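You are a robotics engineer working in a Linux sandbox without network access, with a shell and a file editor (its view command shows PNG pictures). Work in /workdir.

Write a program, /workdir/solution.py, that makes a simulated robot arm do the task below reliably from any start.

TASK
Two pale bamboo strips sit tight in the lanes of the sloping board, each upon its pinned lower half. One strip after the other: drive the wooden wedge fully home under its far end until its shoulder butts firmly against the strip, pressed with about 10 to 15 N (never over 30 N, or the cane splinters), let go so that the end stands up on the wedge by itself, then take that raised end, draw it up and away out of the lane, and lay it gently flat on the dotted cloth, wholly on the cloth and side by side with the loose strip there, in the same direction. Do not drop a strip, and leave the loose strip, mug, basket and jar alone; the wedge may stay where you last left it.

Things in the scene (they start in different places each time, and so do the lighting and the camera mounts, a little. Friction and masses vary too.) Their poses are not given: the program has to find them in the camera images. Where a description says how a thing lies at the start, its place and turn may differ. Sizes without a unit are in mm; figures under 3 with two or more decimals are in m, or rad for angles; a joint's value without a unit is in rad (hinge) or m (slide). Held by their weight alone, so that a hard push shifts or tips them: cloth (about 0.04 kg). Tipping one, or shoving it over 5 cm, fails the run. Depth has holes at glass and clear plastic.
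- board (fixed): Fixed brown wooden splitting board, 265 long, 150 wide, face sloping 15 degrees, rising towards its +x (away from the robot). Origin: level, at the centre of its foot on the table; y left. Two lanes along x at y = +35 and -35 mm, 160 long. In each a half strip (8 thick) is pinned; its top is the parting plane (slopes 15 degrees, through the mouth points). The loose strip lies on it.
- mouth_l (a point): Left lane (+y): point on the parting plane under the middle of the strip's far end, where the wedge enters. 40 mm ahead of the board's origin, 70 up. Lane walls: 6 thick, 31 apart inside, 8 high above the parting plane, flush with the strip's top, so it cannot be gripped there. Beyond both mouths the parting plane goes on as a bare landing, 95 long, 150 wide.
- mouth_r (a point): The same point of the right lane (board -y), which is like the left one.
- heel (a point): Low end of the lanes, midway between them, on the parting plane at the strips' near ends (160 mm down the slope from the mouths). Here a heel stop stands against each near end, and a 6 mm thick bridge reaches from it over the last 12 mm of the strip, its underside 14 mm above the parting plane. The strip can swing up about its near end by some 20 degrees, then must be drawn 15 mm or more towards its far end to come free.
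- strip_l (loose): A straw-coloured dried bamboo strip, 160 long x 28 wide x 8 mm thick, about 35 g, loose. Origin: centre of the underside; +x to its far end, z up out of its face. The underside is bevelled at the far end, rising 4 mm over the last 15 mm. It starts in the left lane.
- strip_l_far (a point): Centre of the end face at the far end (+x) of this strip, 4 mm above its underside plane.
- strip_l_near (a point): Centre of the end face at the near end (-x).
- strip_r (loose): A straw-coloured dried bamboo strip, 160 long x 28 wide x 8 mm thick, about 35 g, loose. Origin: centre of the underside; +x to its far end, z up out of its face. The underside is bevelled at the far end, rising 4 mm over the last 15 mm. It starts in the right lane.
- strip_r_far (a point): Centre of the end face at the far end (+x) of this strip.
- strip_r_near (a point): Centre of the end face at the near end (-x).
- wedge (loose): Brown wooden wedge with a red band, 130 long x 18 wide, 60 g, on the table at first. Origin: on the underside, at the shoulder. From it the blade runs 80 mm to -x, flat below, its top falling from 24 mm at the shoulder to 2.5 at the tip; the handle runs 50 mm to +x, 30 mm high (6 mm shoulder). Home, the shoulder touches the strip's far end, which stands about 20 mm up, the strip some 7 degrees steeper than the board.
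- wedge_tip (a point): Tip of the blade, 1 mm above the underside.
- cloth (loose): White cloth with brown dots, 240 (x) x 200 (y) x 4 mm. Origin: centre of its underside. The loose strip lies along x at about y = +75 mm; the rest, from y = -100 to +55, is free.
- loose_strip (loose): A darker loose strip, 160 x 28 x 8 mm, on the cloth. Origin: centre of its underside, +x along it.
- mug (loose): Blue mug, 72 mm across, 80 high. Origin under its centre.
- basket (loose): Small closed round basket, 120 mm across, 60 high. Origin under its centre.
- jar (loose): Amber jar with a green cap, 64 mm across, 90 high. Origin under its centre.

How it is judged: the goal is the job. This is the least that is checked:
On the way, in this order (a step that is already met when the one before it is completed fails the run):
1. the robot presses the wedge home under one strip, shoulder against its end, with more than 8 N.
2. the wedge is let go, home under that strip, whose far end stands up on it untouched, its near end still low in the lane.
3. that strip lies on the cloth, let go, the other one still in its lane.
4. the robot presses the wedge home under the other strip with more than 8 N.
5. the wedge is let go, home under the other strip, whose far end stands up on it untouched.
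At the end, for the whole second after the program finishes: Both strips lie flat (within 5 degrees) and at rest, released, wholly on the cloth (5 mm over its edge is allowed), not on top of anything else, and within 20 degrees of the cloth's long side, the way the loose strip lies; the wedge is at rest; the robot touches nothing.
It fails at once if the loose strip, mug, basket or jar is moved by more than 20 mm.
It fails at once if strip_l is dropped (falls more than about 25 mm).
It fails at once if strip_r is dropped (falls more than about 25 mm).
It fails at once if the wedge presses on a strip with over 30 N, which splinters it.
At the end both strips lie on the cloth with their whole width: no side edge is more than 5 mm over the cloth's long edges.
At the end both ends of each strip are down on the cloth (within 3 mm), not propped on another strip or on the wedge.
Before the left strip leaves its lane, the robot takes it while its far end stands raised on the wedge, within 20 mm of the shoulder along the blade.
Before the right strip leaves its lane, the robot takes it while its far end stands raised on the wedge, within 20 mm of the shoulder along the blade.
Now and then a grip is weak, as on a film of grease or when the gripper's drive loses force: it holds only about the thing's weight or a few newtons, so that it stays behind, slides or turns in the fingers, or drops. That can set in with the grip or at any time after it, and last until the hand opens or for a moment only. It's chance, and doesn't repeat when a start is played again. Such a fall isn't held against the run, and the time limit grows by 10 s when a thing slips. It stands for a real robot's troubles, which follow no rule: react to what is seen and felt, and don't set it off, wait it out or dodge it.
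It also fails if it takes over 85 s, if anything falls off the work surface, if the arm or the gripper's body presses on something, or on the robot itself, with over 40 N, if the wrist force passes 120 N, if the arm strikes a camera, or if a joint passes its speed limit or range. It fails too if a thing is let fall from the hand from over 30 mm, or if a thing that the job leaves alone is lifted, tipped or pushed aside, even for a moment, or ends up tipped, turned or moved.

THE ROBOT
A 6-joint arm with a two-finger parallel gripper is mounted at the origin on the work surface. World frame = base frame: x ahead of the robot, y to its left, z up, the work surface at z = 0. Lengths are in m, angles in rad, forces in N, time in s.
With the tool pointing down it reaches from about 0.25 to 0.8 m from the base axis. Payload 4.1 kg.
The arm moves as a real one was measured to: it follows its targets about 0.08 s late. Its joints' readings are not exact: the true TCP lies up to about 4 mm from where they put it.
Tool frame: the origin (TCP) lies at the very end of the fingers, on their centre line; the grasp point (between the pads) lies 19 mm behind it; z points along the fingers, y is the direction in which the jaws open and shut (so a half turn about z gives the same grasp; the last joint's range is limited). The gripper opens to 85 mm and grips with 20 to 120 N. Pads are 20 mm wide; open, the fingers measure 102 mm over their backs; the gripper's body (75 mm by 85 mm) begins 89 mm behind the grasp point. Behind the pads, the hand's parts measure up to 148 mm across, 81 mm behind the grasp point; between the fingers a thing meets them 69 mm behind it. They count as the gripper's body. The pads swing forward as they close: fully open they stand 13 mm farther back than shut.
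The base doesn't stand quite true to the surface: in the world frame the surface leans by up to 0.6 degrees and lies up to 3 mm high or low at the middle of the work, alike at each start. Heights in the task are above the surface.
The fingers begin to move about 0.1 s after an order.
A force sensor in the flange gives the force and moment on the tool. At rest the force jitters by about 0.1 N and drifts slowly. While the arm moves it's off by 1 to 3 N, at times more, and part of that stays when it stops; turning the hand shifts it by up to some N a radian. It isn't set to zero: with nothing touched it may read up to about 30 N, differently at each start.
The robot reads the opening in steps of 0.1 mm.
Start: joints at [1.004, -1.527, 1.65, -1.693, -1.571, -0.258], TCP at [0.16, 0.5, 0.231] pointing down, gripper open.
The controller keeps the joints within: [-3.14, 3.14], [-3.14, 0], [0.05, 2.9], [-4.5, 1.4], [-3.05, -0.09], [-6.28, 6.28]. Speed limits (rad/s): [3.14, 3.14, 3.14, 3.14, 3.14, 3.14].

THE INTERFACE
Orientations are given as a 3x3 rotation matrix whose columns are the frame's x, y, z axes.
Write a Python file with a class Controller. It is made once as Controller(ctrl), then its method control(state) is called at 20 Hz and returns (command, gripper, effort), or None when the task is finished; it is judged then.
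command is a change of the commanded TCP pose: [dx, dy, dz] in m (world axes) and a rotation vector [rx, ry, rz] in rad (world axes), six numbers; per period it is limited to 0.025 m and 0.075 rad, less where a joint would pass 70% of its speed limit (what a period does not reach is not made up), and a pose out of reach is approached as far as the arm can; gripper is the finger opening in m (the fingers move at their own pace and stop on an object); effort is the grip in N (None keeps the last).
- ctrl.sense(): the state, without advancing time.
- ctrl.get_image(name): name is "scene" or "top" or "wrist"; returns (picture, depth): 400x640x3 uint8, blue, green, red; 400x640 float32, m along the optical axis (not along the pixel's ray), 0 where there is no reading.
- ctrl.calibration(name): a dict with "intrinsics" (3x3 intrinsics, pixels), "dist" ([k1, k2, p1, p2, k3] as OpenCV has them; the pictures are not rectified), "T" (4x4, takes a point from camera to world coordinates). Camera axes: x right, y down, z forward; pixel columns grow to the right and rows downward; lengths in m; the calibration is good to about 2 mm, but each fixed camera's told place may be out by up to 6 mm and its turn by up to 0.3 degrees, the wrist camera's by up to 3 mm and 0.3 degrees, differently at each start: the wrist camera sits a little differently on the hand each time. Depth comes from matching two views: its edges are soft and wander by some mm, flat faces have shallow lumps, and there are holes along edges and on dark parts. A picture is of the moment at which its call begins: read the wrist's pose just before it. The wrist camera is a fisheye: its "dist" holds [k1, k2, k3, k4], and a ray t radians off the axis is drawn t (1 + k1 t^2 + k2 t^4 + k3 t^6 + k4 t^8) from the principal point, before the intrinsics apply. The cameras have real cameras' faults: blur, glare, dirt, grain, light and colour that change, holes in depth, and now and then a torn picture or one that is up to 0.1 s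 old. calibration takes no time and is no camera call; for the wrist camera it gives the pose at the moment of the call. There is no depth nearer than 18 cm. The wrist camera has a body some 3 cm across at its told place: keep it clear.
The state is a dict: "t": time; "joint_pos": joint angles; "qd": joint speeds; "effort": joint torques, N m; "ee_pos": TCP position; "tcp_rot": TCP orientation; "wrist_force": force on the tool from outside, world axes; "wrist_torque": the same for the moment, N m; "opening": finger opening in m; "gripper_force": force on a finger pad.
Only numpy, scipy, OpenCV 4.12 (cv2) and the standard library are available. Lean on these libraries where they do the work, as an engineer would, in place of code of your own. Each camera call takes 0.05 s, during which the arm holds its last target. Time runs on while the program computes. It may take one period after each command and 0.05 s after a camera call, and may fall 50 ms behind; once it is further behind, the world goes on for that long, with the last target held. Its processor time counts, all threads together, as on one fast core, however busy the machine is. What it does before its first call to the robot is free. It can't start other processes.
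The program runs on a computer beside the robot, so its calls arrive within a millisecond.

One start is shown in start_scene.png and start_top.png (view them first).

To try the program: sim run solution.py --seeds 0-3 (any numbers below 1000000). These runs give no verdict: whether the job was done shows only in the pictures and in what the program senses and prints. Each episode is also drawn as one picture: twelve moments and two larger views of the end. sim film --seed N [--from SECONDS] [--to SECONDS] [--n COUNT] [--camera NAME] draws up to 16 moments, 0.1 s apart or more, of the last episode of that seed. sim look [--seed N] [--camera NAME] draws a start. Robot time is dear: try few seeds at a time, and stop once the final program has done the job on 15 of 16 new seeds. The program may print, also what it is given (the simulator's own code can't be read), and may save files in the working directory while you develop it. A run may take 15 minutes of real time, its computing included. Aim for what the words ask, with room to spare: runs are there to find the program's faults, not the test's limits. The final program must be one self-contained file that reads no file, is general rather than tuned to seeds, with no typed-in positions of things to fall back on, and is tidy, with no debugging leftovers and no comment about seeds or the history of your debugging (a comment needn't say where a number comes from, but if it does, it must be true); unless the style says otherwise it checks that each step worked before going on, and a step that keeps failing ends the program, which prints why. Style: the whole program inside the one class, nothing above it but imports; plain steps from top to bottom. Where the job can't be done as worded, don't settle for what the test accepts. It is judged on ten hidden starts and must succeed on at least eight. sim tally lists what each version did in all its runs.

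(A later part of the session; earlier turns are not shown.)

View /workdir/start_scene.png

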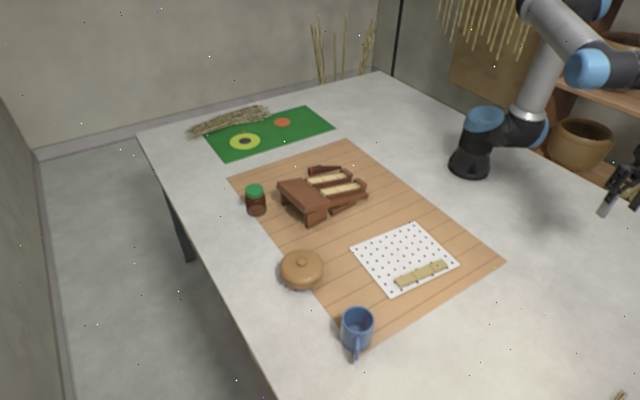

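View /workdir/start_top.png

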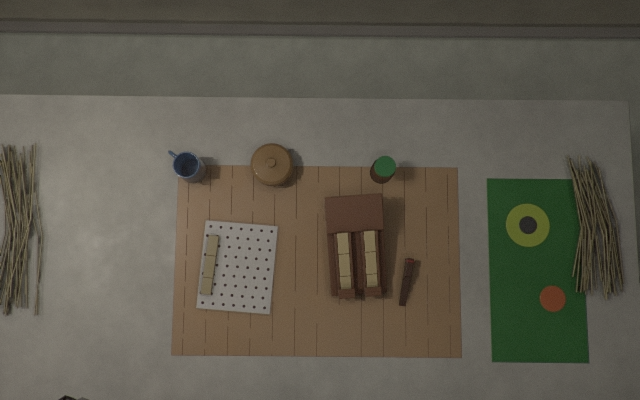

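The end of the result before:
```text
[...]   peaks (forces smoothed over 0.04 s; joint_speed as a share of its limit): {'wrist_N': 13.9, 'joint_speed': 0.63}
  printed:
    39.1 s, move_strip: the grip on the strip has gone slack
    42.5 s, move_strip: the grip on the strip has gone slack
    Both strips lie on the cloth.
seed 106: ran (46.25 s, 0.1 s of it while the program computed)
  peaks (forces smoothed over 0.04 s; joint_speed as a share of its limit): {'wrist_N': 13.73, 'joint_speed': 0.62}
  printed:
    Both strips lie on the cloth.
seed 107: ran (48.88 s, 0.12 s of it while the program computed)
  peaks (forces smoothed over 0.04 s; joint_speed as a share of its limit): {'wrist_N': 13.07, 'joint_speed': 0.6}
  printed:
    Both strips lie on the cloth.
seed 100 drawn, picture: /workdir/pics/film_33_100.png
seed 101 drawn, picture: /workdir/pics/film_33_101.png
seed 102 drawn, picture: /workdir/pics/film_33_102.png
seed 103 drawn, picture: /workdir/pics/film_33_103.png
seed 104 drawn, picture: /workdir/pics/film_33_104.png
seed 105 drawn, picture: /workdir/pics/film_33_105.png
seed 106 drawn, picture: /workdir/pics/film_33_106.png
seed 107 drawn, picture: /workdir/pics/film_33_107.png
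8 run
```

```bash
cd /workdir; sim run solution.py --seeds 108-115; python3 -c "
import cv2,glob,numpy as np
A=[]
for s in range(100,116):
    f=cv2.imread(sorted(glob.glob(f'pics/film_*_{s}.png'))[-1])
    x=np.hstack([np.vstack([f[:225,:300],f[450:675,900:]]),f[675:,20:420],f[675:,700:1050]]);cv2.putText(x,str(s),(310,50),0,1,(0,255,255),2);A.append(x)
for n,B in(('a',A[:8]),('b',A[8:])): cv2.imwrite(n+'.png',np.vstack([np.hstack(B[i:i+2]) for i in range(0,8,2)]))"
```

View /workdir/a.png

View /workdir/b.png

```text
seed 108: ran (50.28 s, 0.12 s of it while the program computed)
  peaks (forces smoothed over 0.04 s; joint_speed as a share of its limit): {'wrist_N': 13.54, 'joint_speed': 0.62}
  printed:
    30.4 s, raise_strip: the grip on the wedge has gone slack
    Both strips lie on the cloth.
seed 109: ran (47.82 s, 0.12 s of it while the program computed)
  peaks (forces smoothed over 0.04 s; joint_speed as a share of its limit): {'wrist_N': 13.38, 'joint_speed': 0.63}
  printed:
    Both strips lie on the cloth.
seed 110: ran (47.77 s, 0.07 s of it while the program computed)
  peaks (forces smoothed over 0.04 s; joint_speed as a share of its limit): {'wrist_N': 14.04, 'joint_speed': 0.63}
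  printed:
    Both strips lie on the cloth.
seed 111: ran (58.66 s, 0.06 s of it while the program computed)
  peaks (forces smoothed over 0.04 s; joint_speed as a share of its limit): {'wrist_N': 14.0, 'joint_speed': 0.61}
  printed:
    11.8 s, raise_strip: the grip on the wedge has gone slack
    Both strips lie on the cloth.
seed 112: ran (46.17 s, 0.12 s of it while the program computed)
  peaks (forces smoothed over 0.04 s; joint_speed as a share of its limit): {'wrist_N': 14.0, 'joint_speed': 0.62}
  printed:
    Both strips lie on the cloth.
seed 113: ran (47.13 s, 0.12 s of it while the program computed)
  peaks (forces smoothed over 0.04 s; joint_speed as a share of its limit): {'wrist_N': 14.09, 'joint_speed': 0.62}
  printed:
    Both strips lie on the cloth.
seed 114: ran (49.86 s, 0.06 s of it while the program computed)
  peaks (forces smoothed over 0.04 s; joint_speed as a share of its limit): {'wrist_N': 13.6, 'joint_speed': 0.63}
  printed:
    39.5 s, move_strip: the grip on the strip has gone slack
    Both strips lie on the cloth.
seed 115: ran (47.78 s, 0.12 s of it while the program computed)
  peaks (forces smoothed over 0.04 s; joint_speed as a share of its limit): {'wrist_N': 13.26, 'joint_speed': 0.6}
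  printed:
    Both strips lie on the cloth.
seed 108 drawn, picture: /workdir/pics/film_41_108.png
seed 109 drawn, picture: /workdir/pics/film_41_109.png
seed 110 drawn, picture: /workdir/pics/film_41_110.png
seed 111 drawn, picture: /workdir/pics/film_41_111.png
seed 112 drawn, picture: /workdir/pics/film_41_112.png
seed 113 drawn, picture: /workdir/pics/film_41_113.png
seed 114 drawn, picture: /workdir/pics/film_41_114.png
seed 115 drawn, picture: /workdir/pics/film_41_115.png
8 run
```

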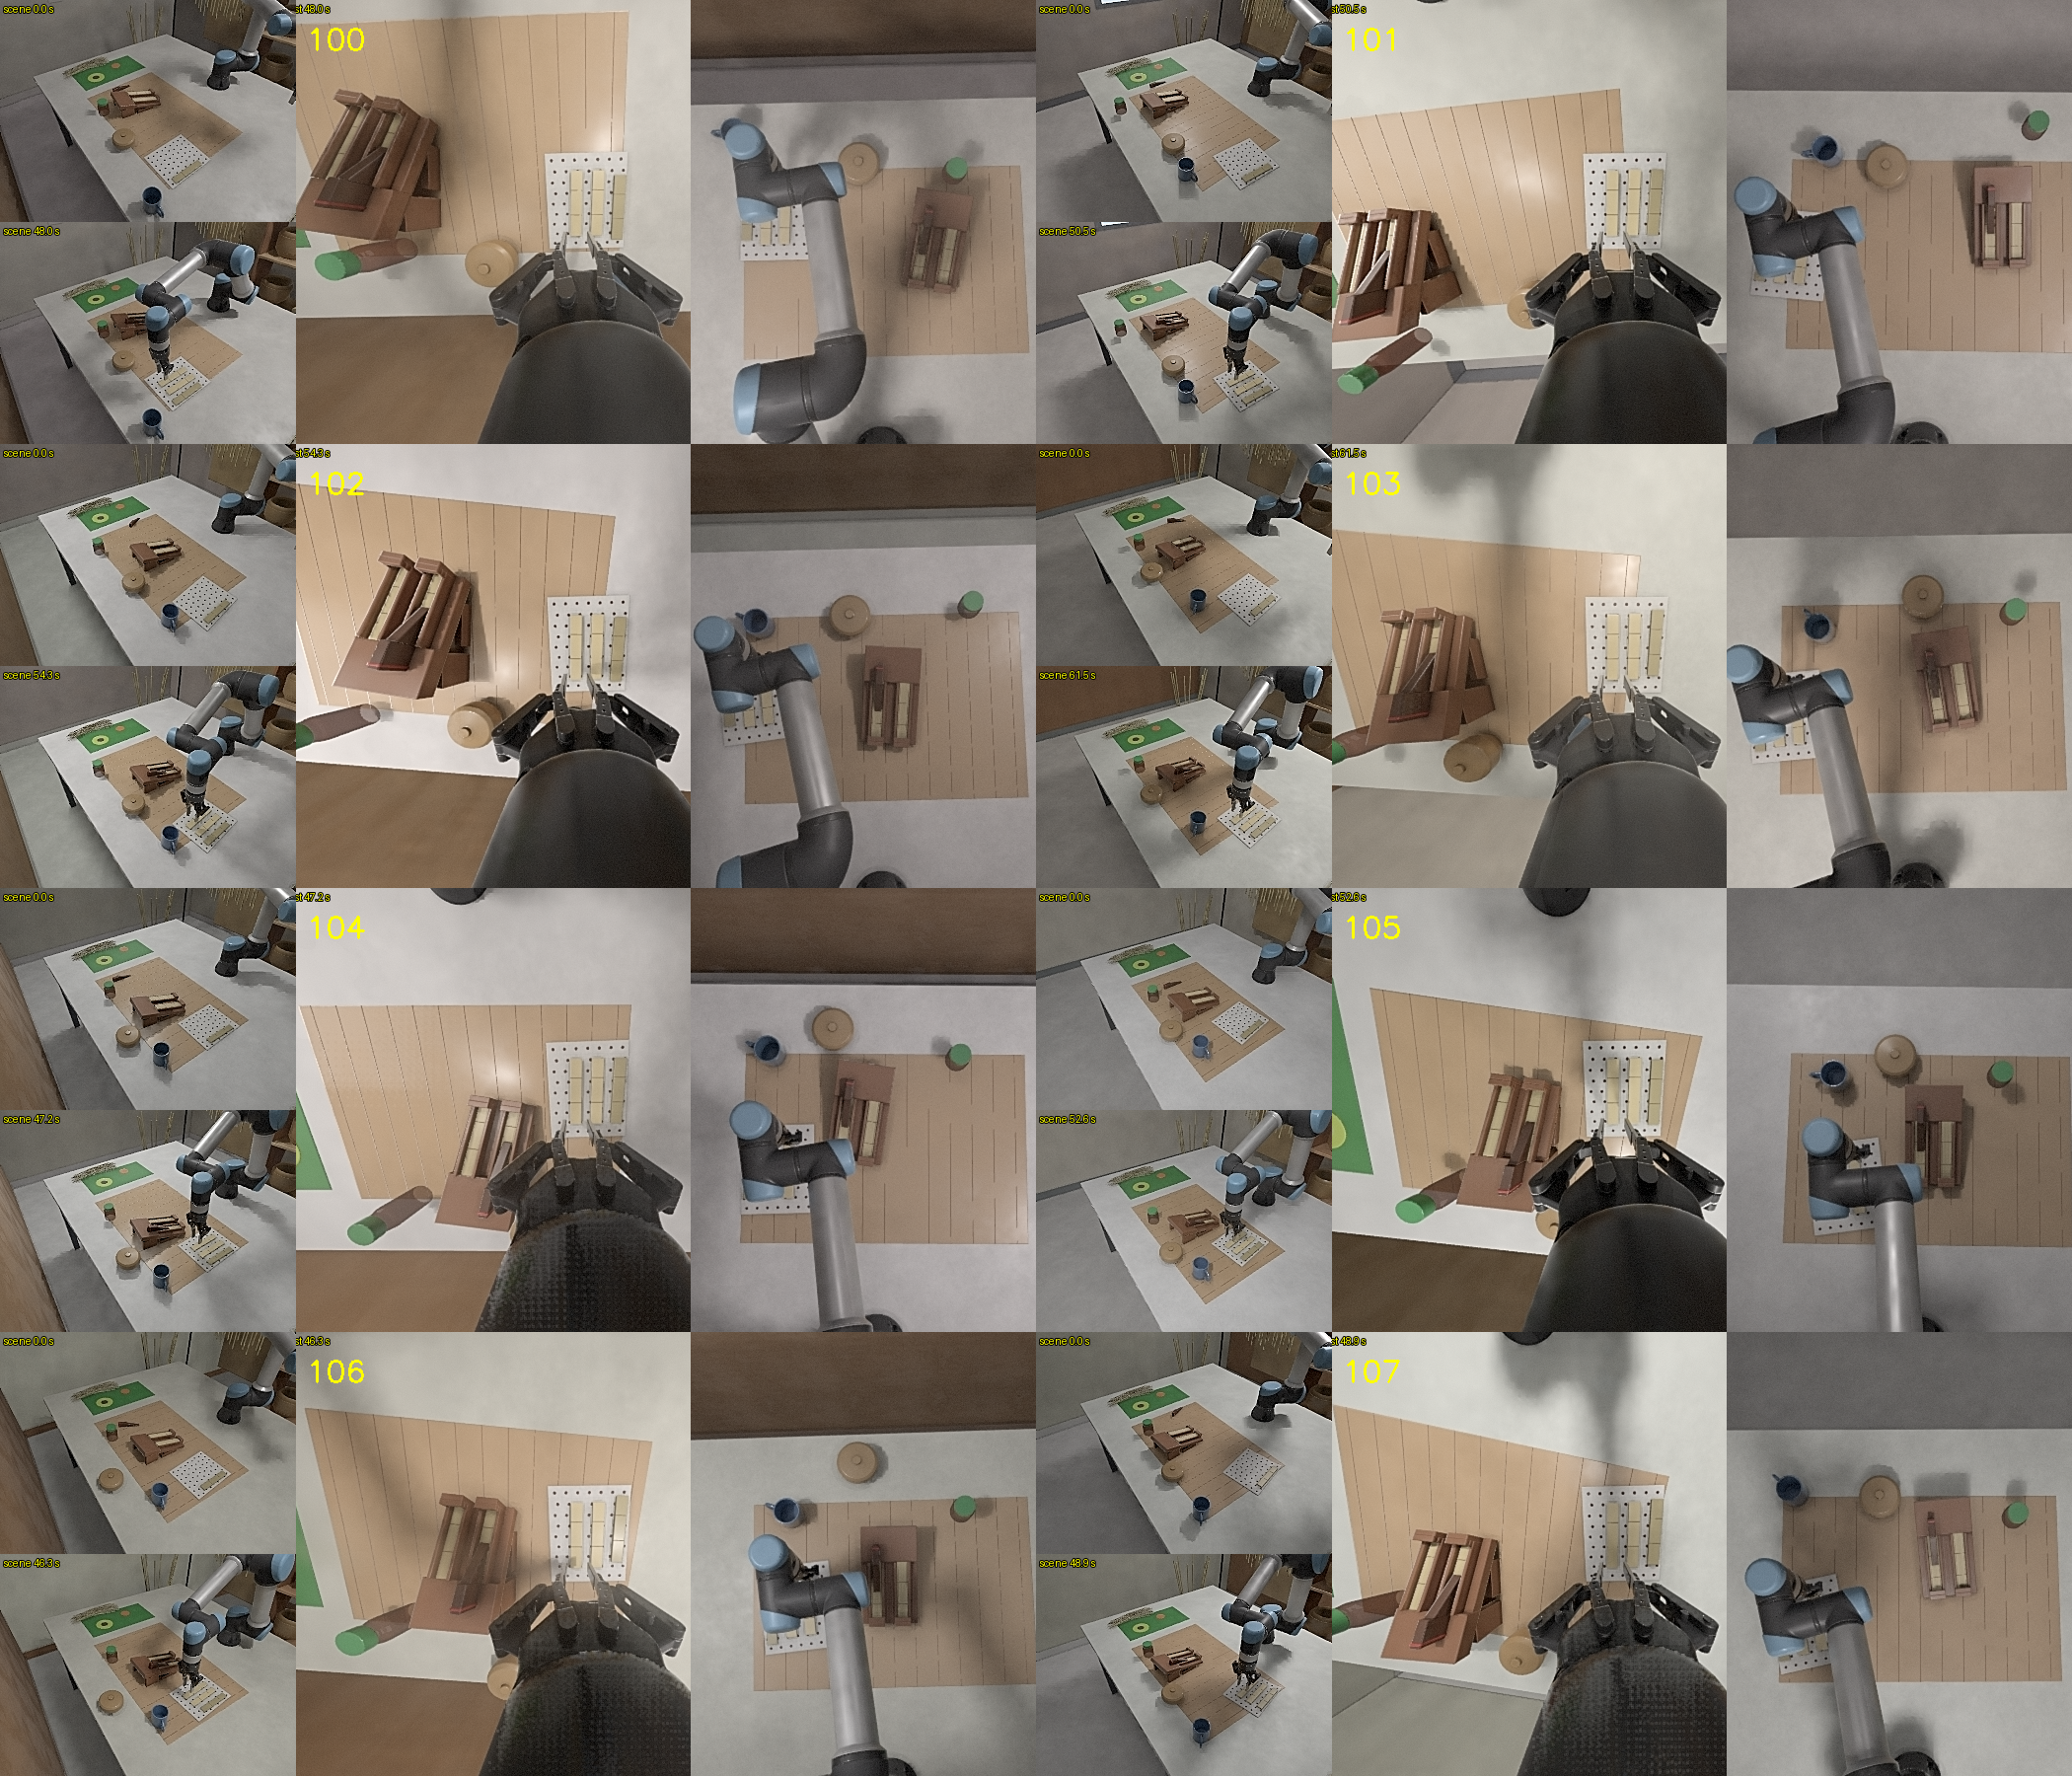

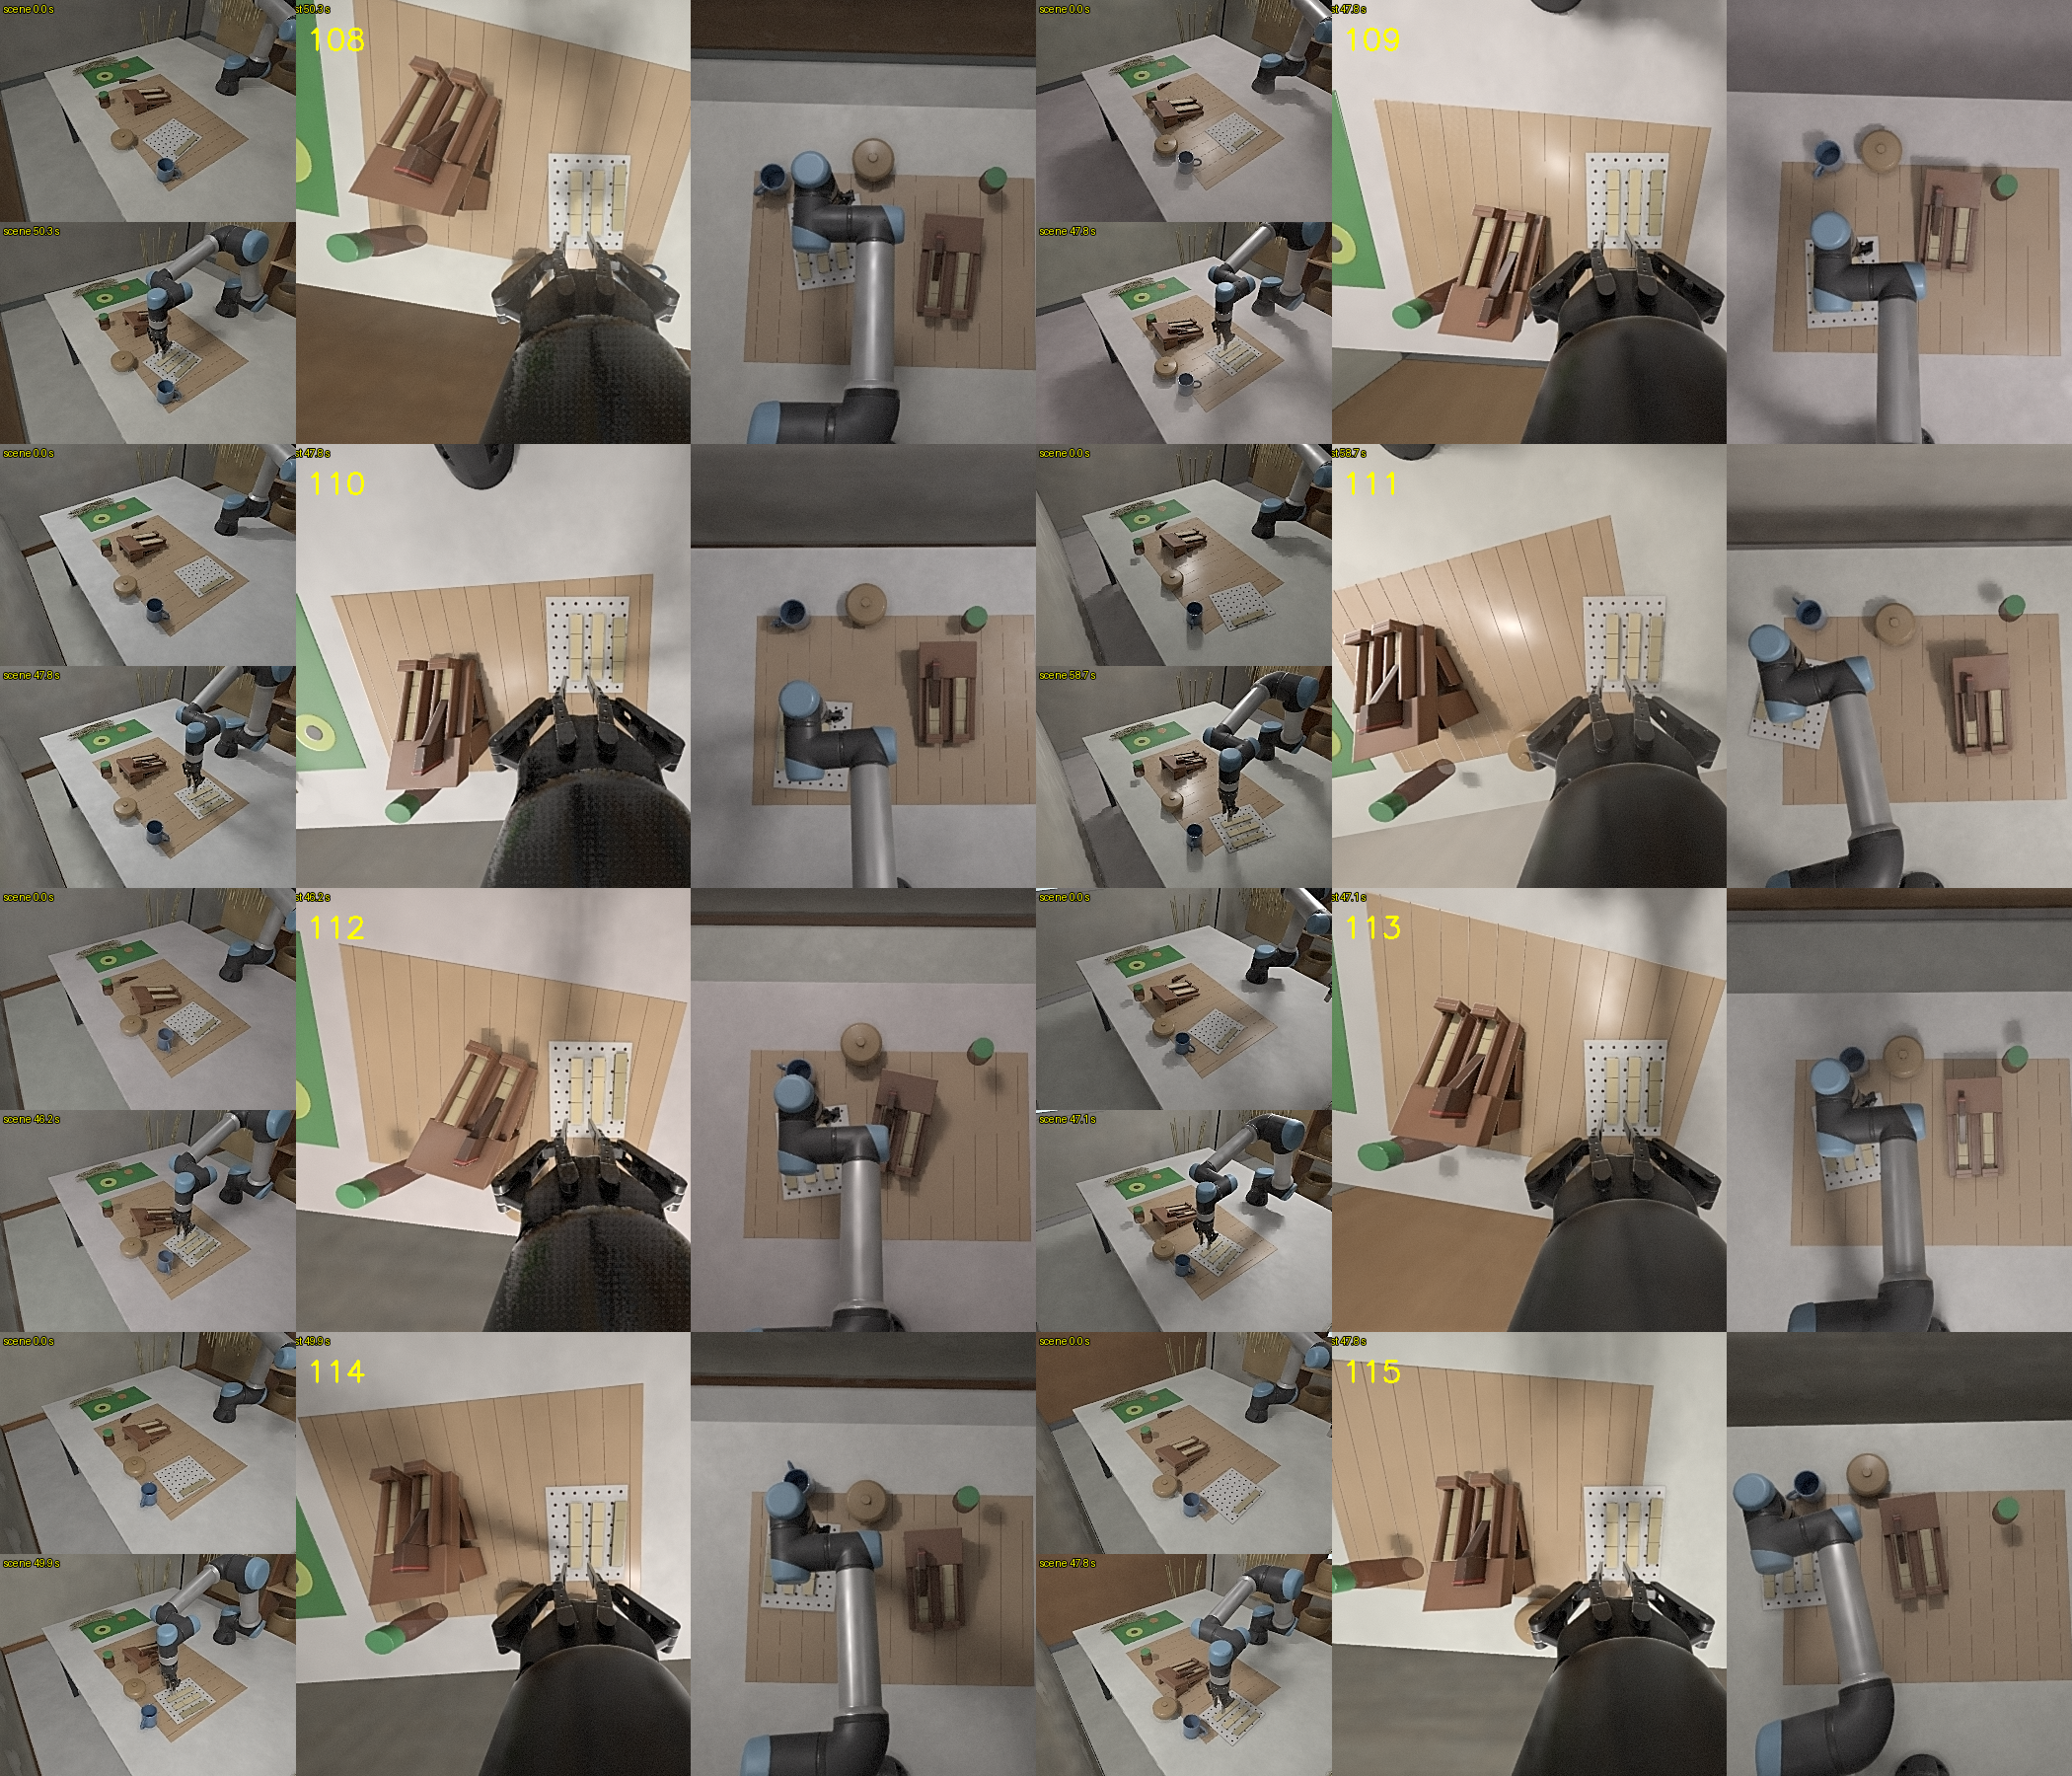

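```bash
cd /workdir; a=$(sim film --seed 111 --from 11.4 --to 18 --n 12 --camera wrist|cut -d' ' -f2); b=$(sim film --seed 103 --from 14.6 --to 19 --n 12 --camera wrist|cut -d' ' -f2); python3 -c "
import cv2,numpy as np
cv2.imwrite('a.png',cv2.resize(np.vstack([cv2.imread('$a'),cv2.imread('$b')]),None,fx=1.5,fy=1.5))"; sim tally; grep -n -E "open\(|pickle|seed" solution.py
```

View /workdir/a.png

```text
version 1, cap.py: 4 runs, on seeds 0-3; peak wrist force 0 N, highest fall 0 mm, largest shift of a thing to be left alone 0 mm
version 2, e1.py: 1 runs, on seeds 0; peak wrist force 14 N, highest fall 0 mm, largest shift of a thing to be left alone 0 mm
version 3, dev.py: 2 runs, on seeds 0-1; peak wrist force 22 N, highest fall 1 mm, largest shift of a thing to be left alone 0 mm
version 4, dev.py: 6 runs, on seeds 2-7; peak wrist force 36 N, highest fall 0 mm, largest shift of a thing to be left alone 0 mm
version 5, dev.py: 4 runs, on seeds 0-3; peak wrist force 22 N, highest fall 0 mm, largest shift of a thing to be left alone 0 mm
version 6, dev.py: 4 runs, on seeds 0-3; peak wrist force 18 N, highest fall 25 mm, largest shift of a thing to be left alone 0 mm
version 7, dev.py: 4 runs, on seeds 11,15-16,26; peak wrist force 24 N, highest fall 1 mm, largest shift of a thing to be left alone 0 mm
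version 8, solution.py as it stands: 16 runs, on seeds 100-115; peak wrist force 15 N, highest fall 19 mm, largest shift of a thing to be left alone 0 mm
```

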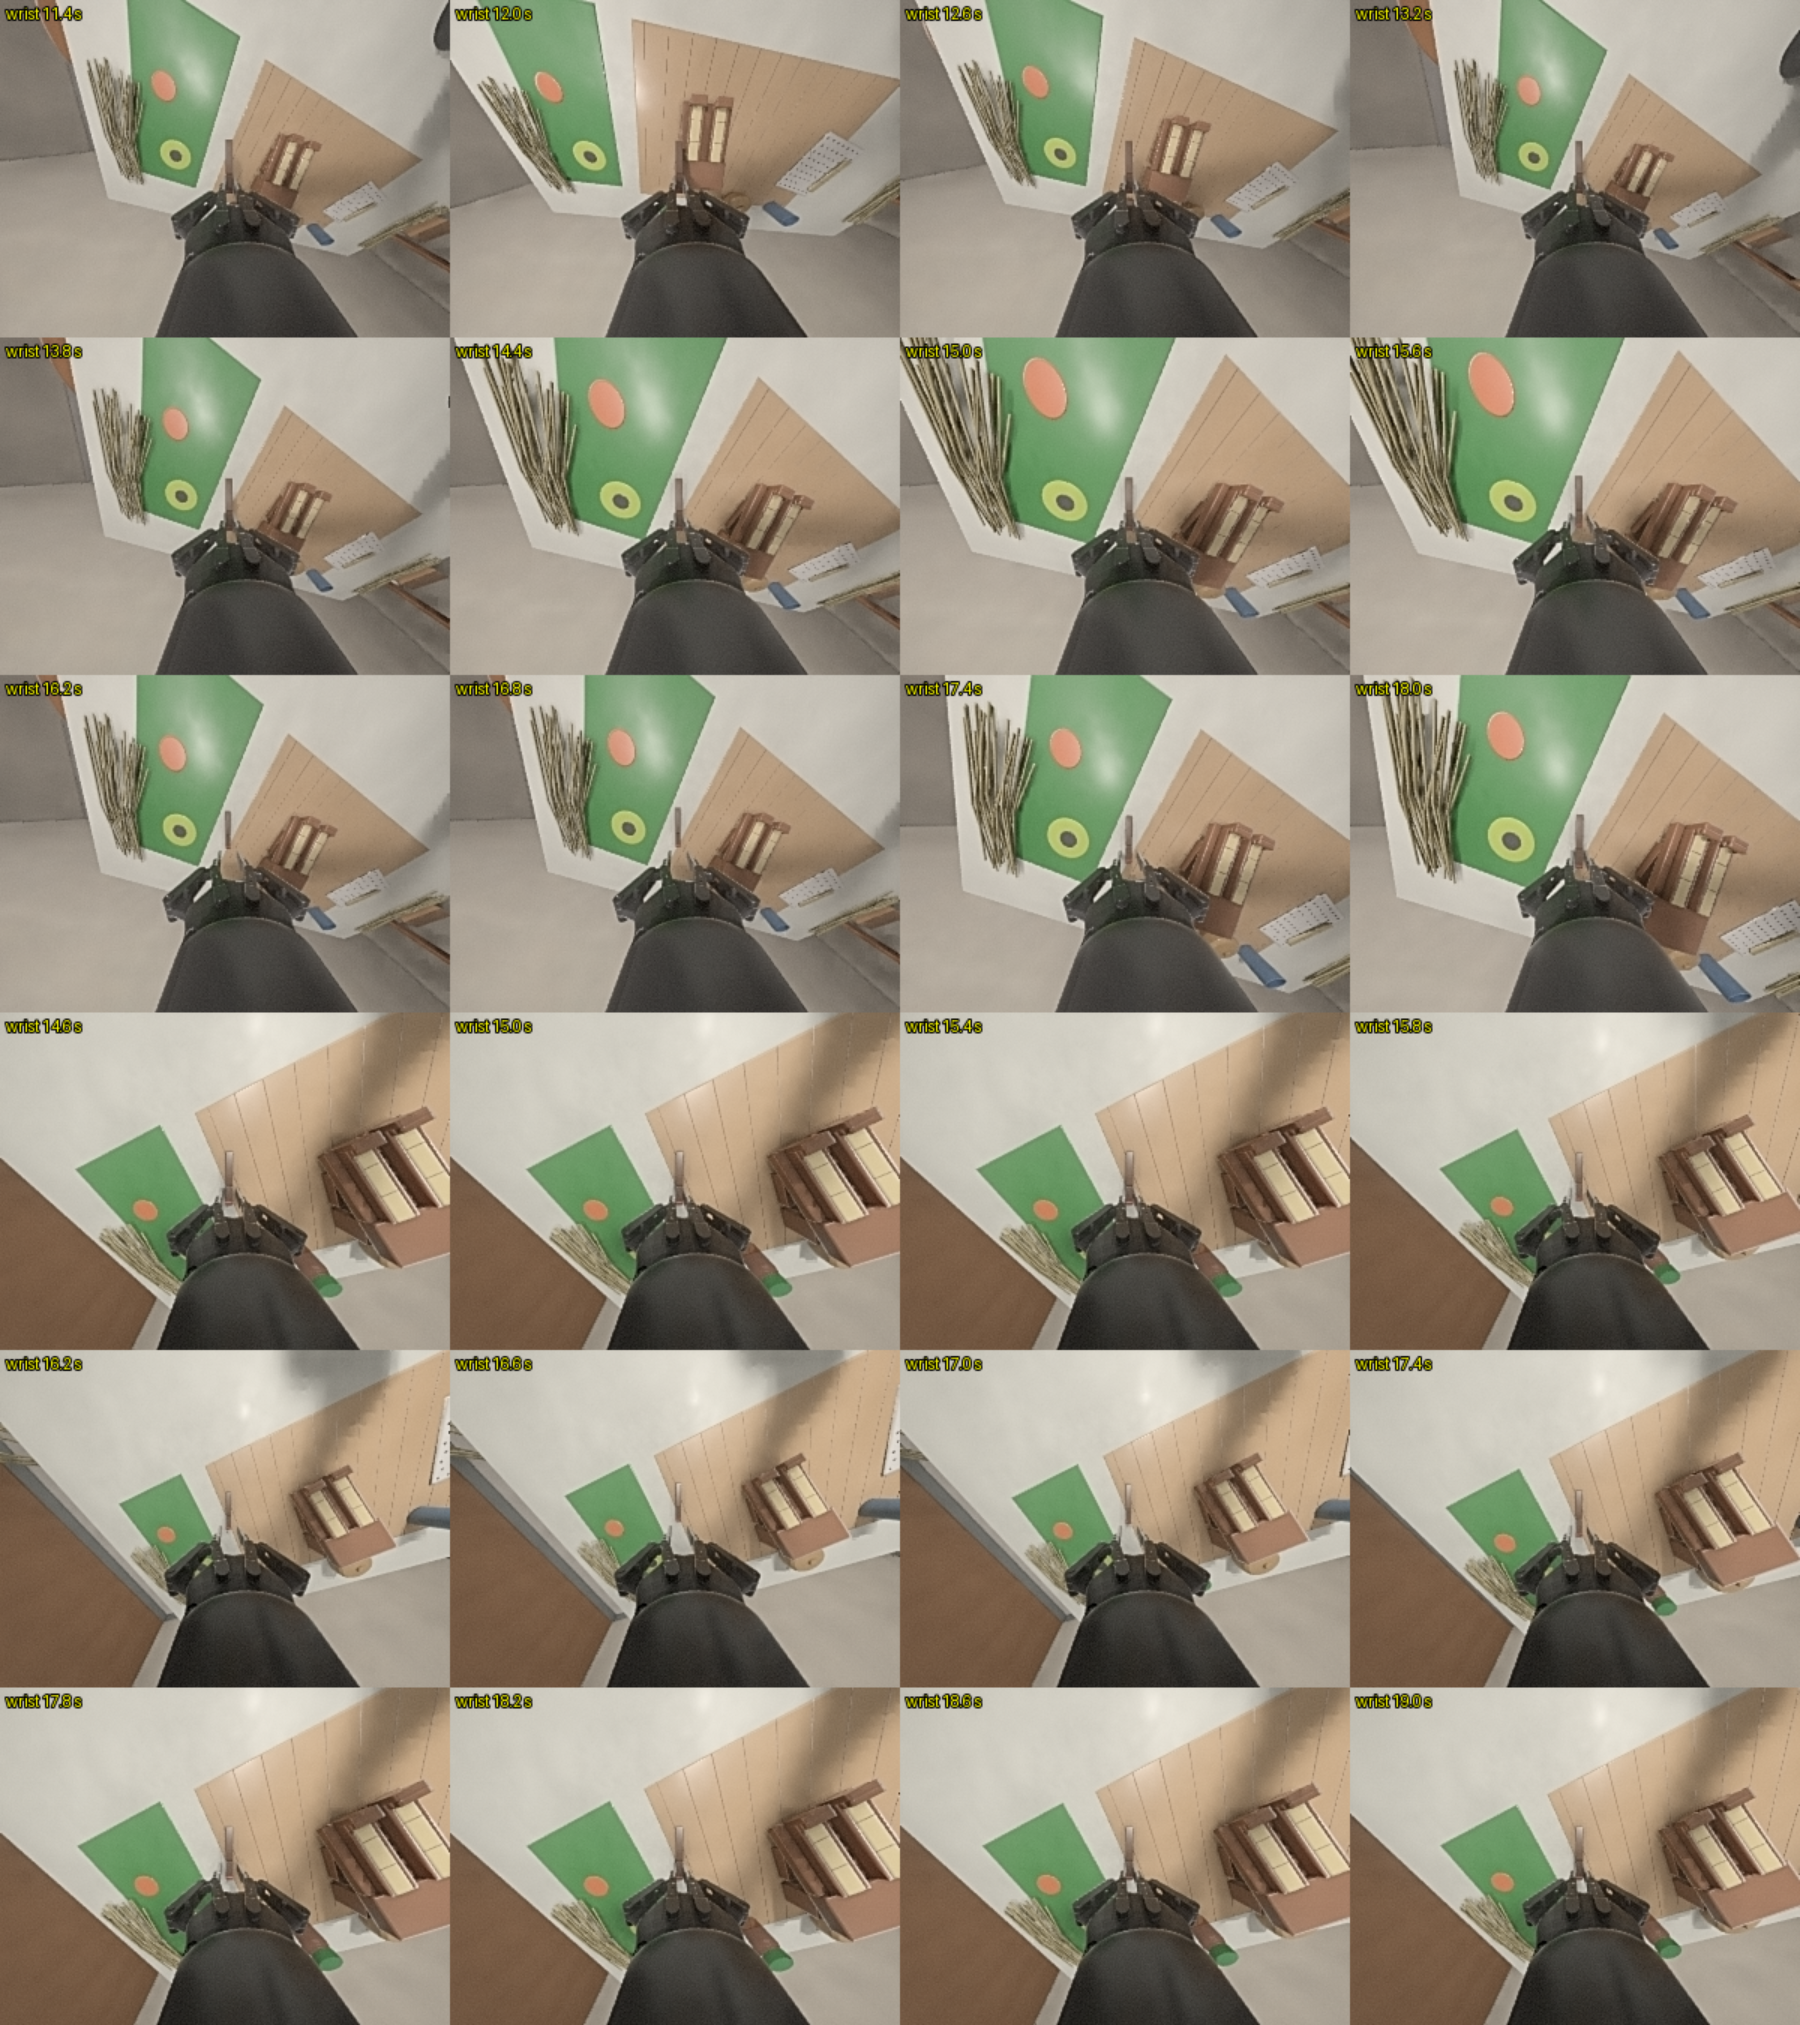

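```bash
cd /workdir; a=$(sim film --seed 103 --from 10.2 --to 11.7 --n 12 --camera wrist|cut -d' ' -f2); python3 -c "
import cv2
cv2.imwrite('a.png',cv2.resize(cv2.imread('$a'),None,fx=1.6,fy=1.6))"
```

View /workdir/a.png

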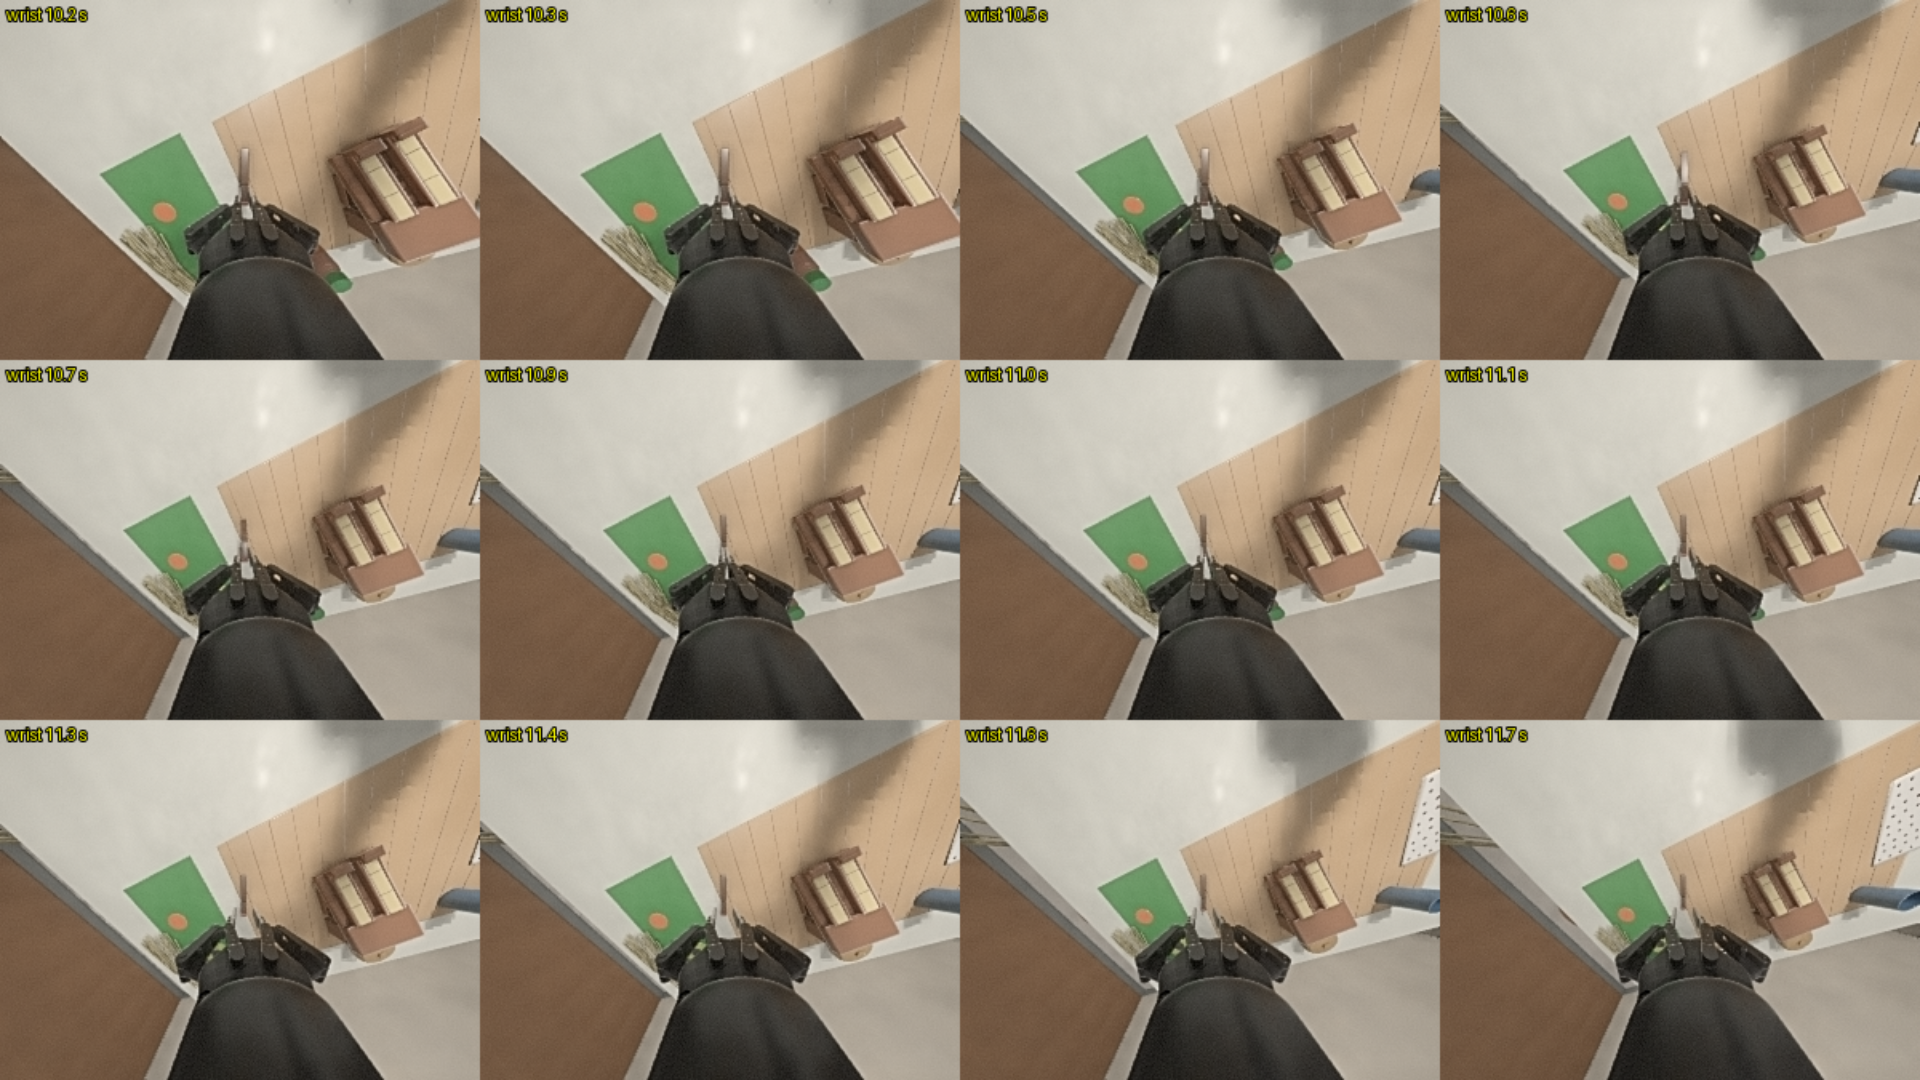

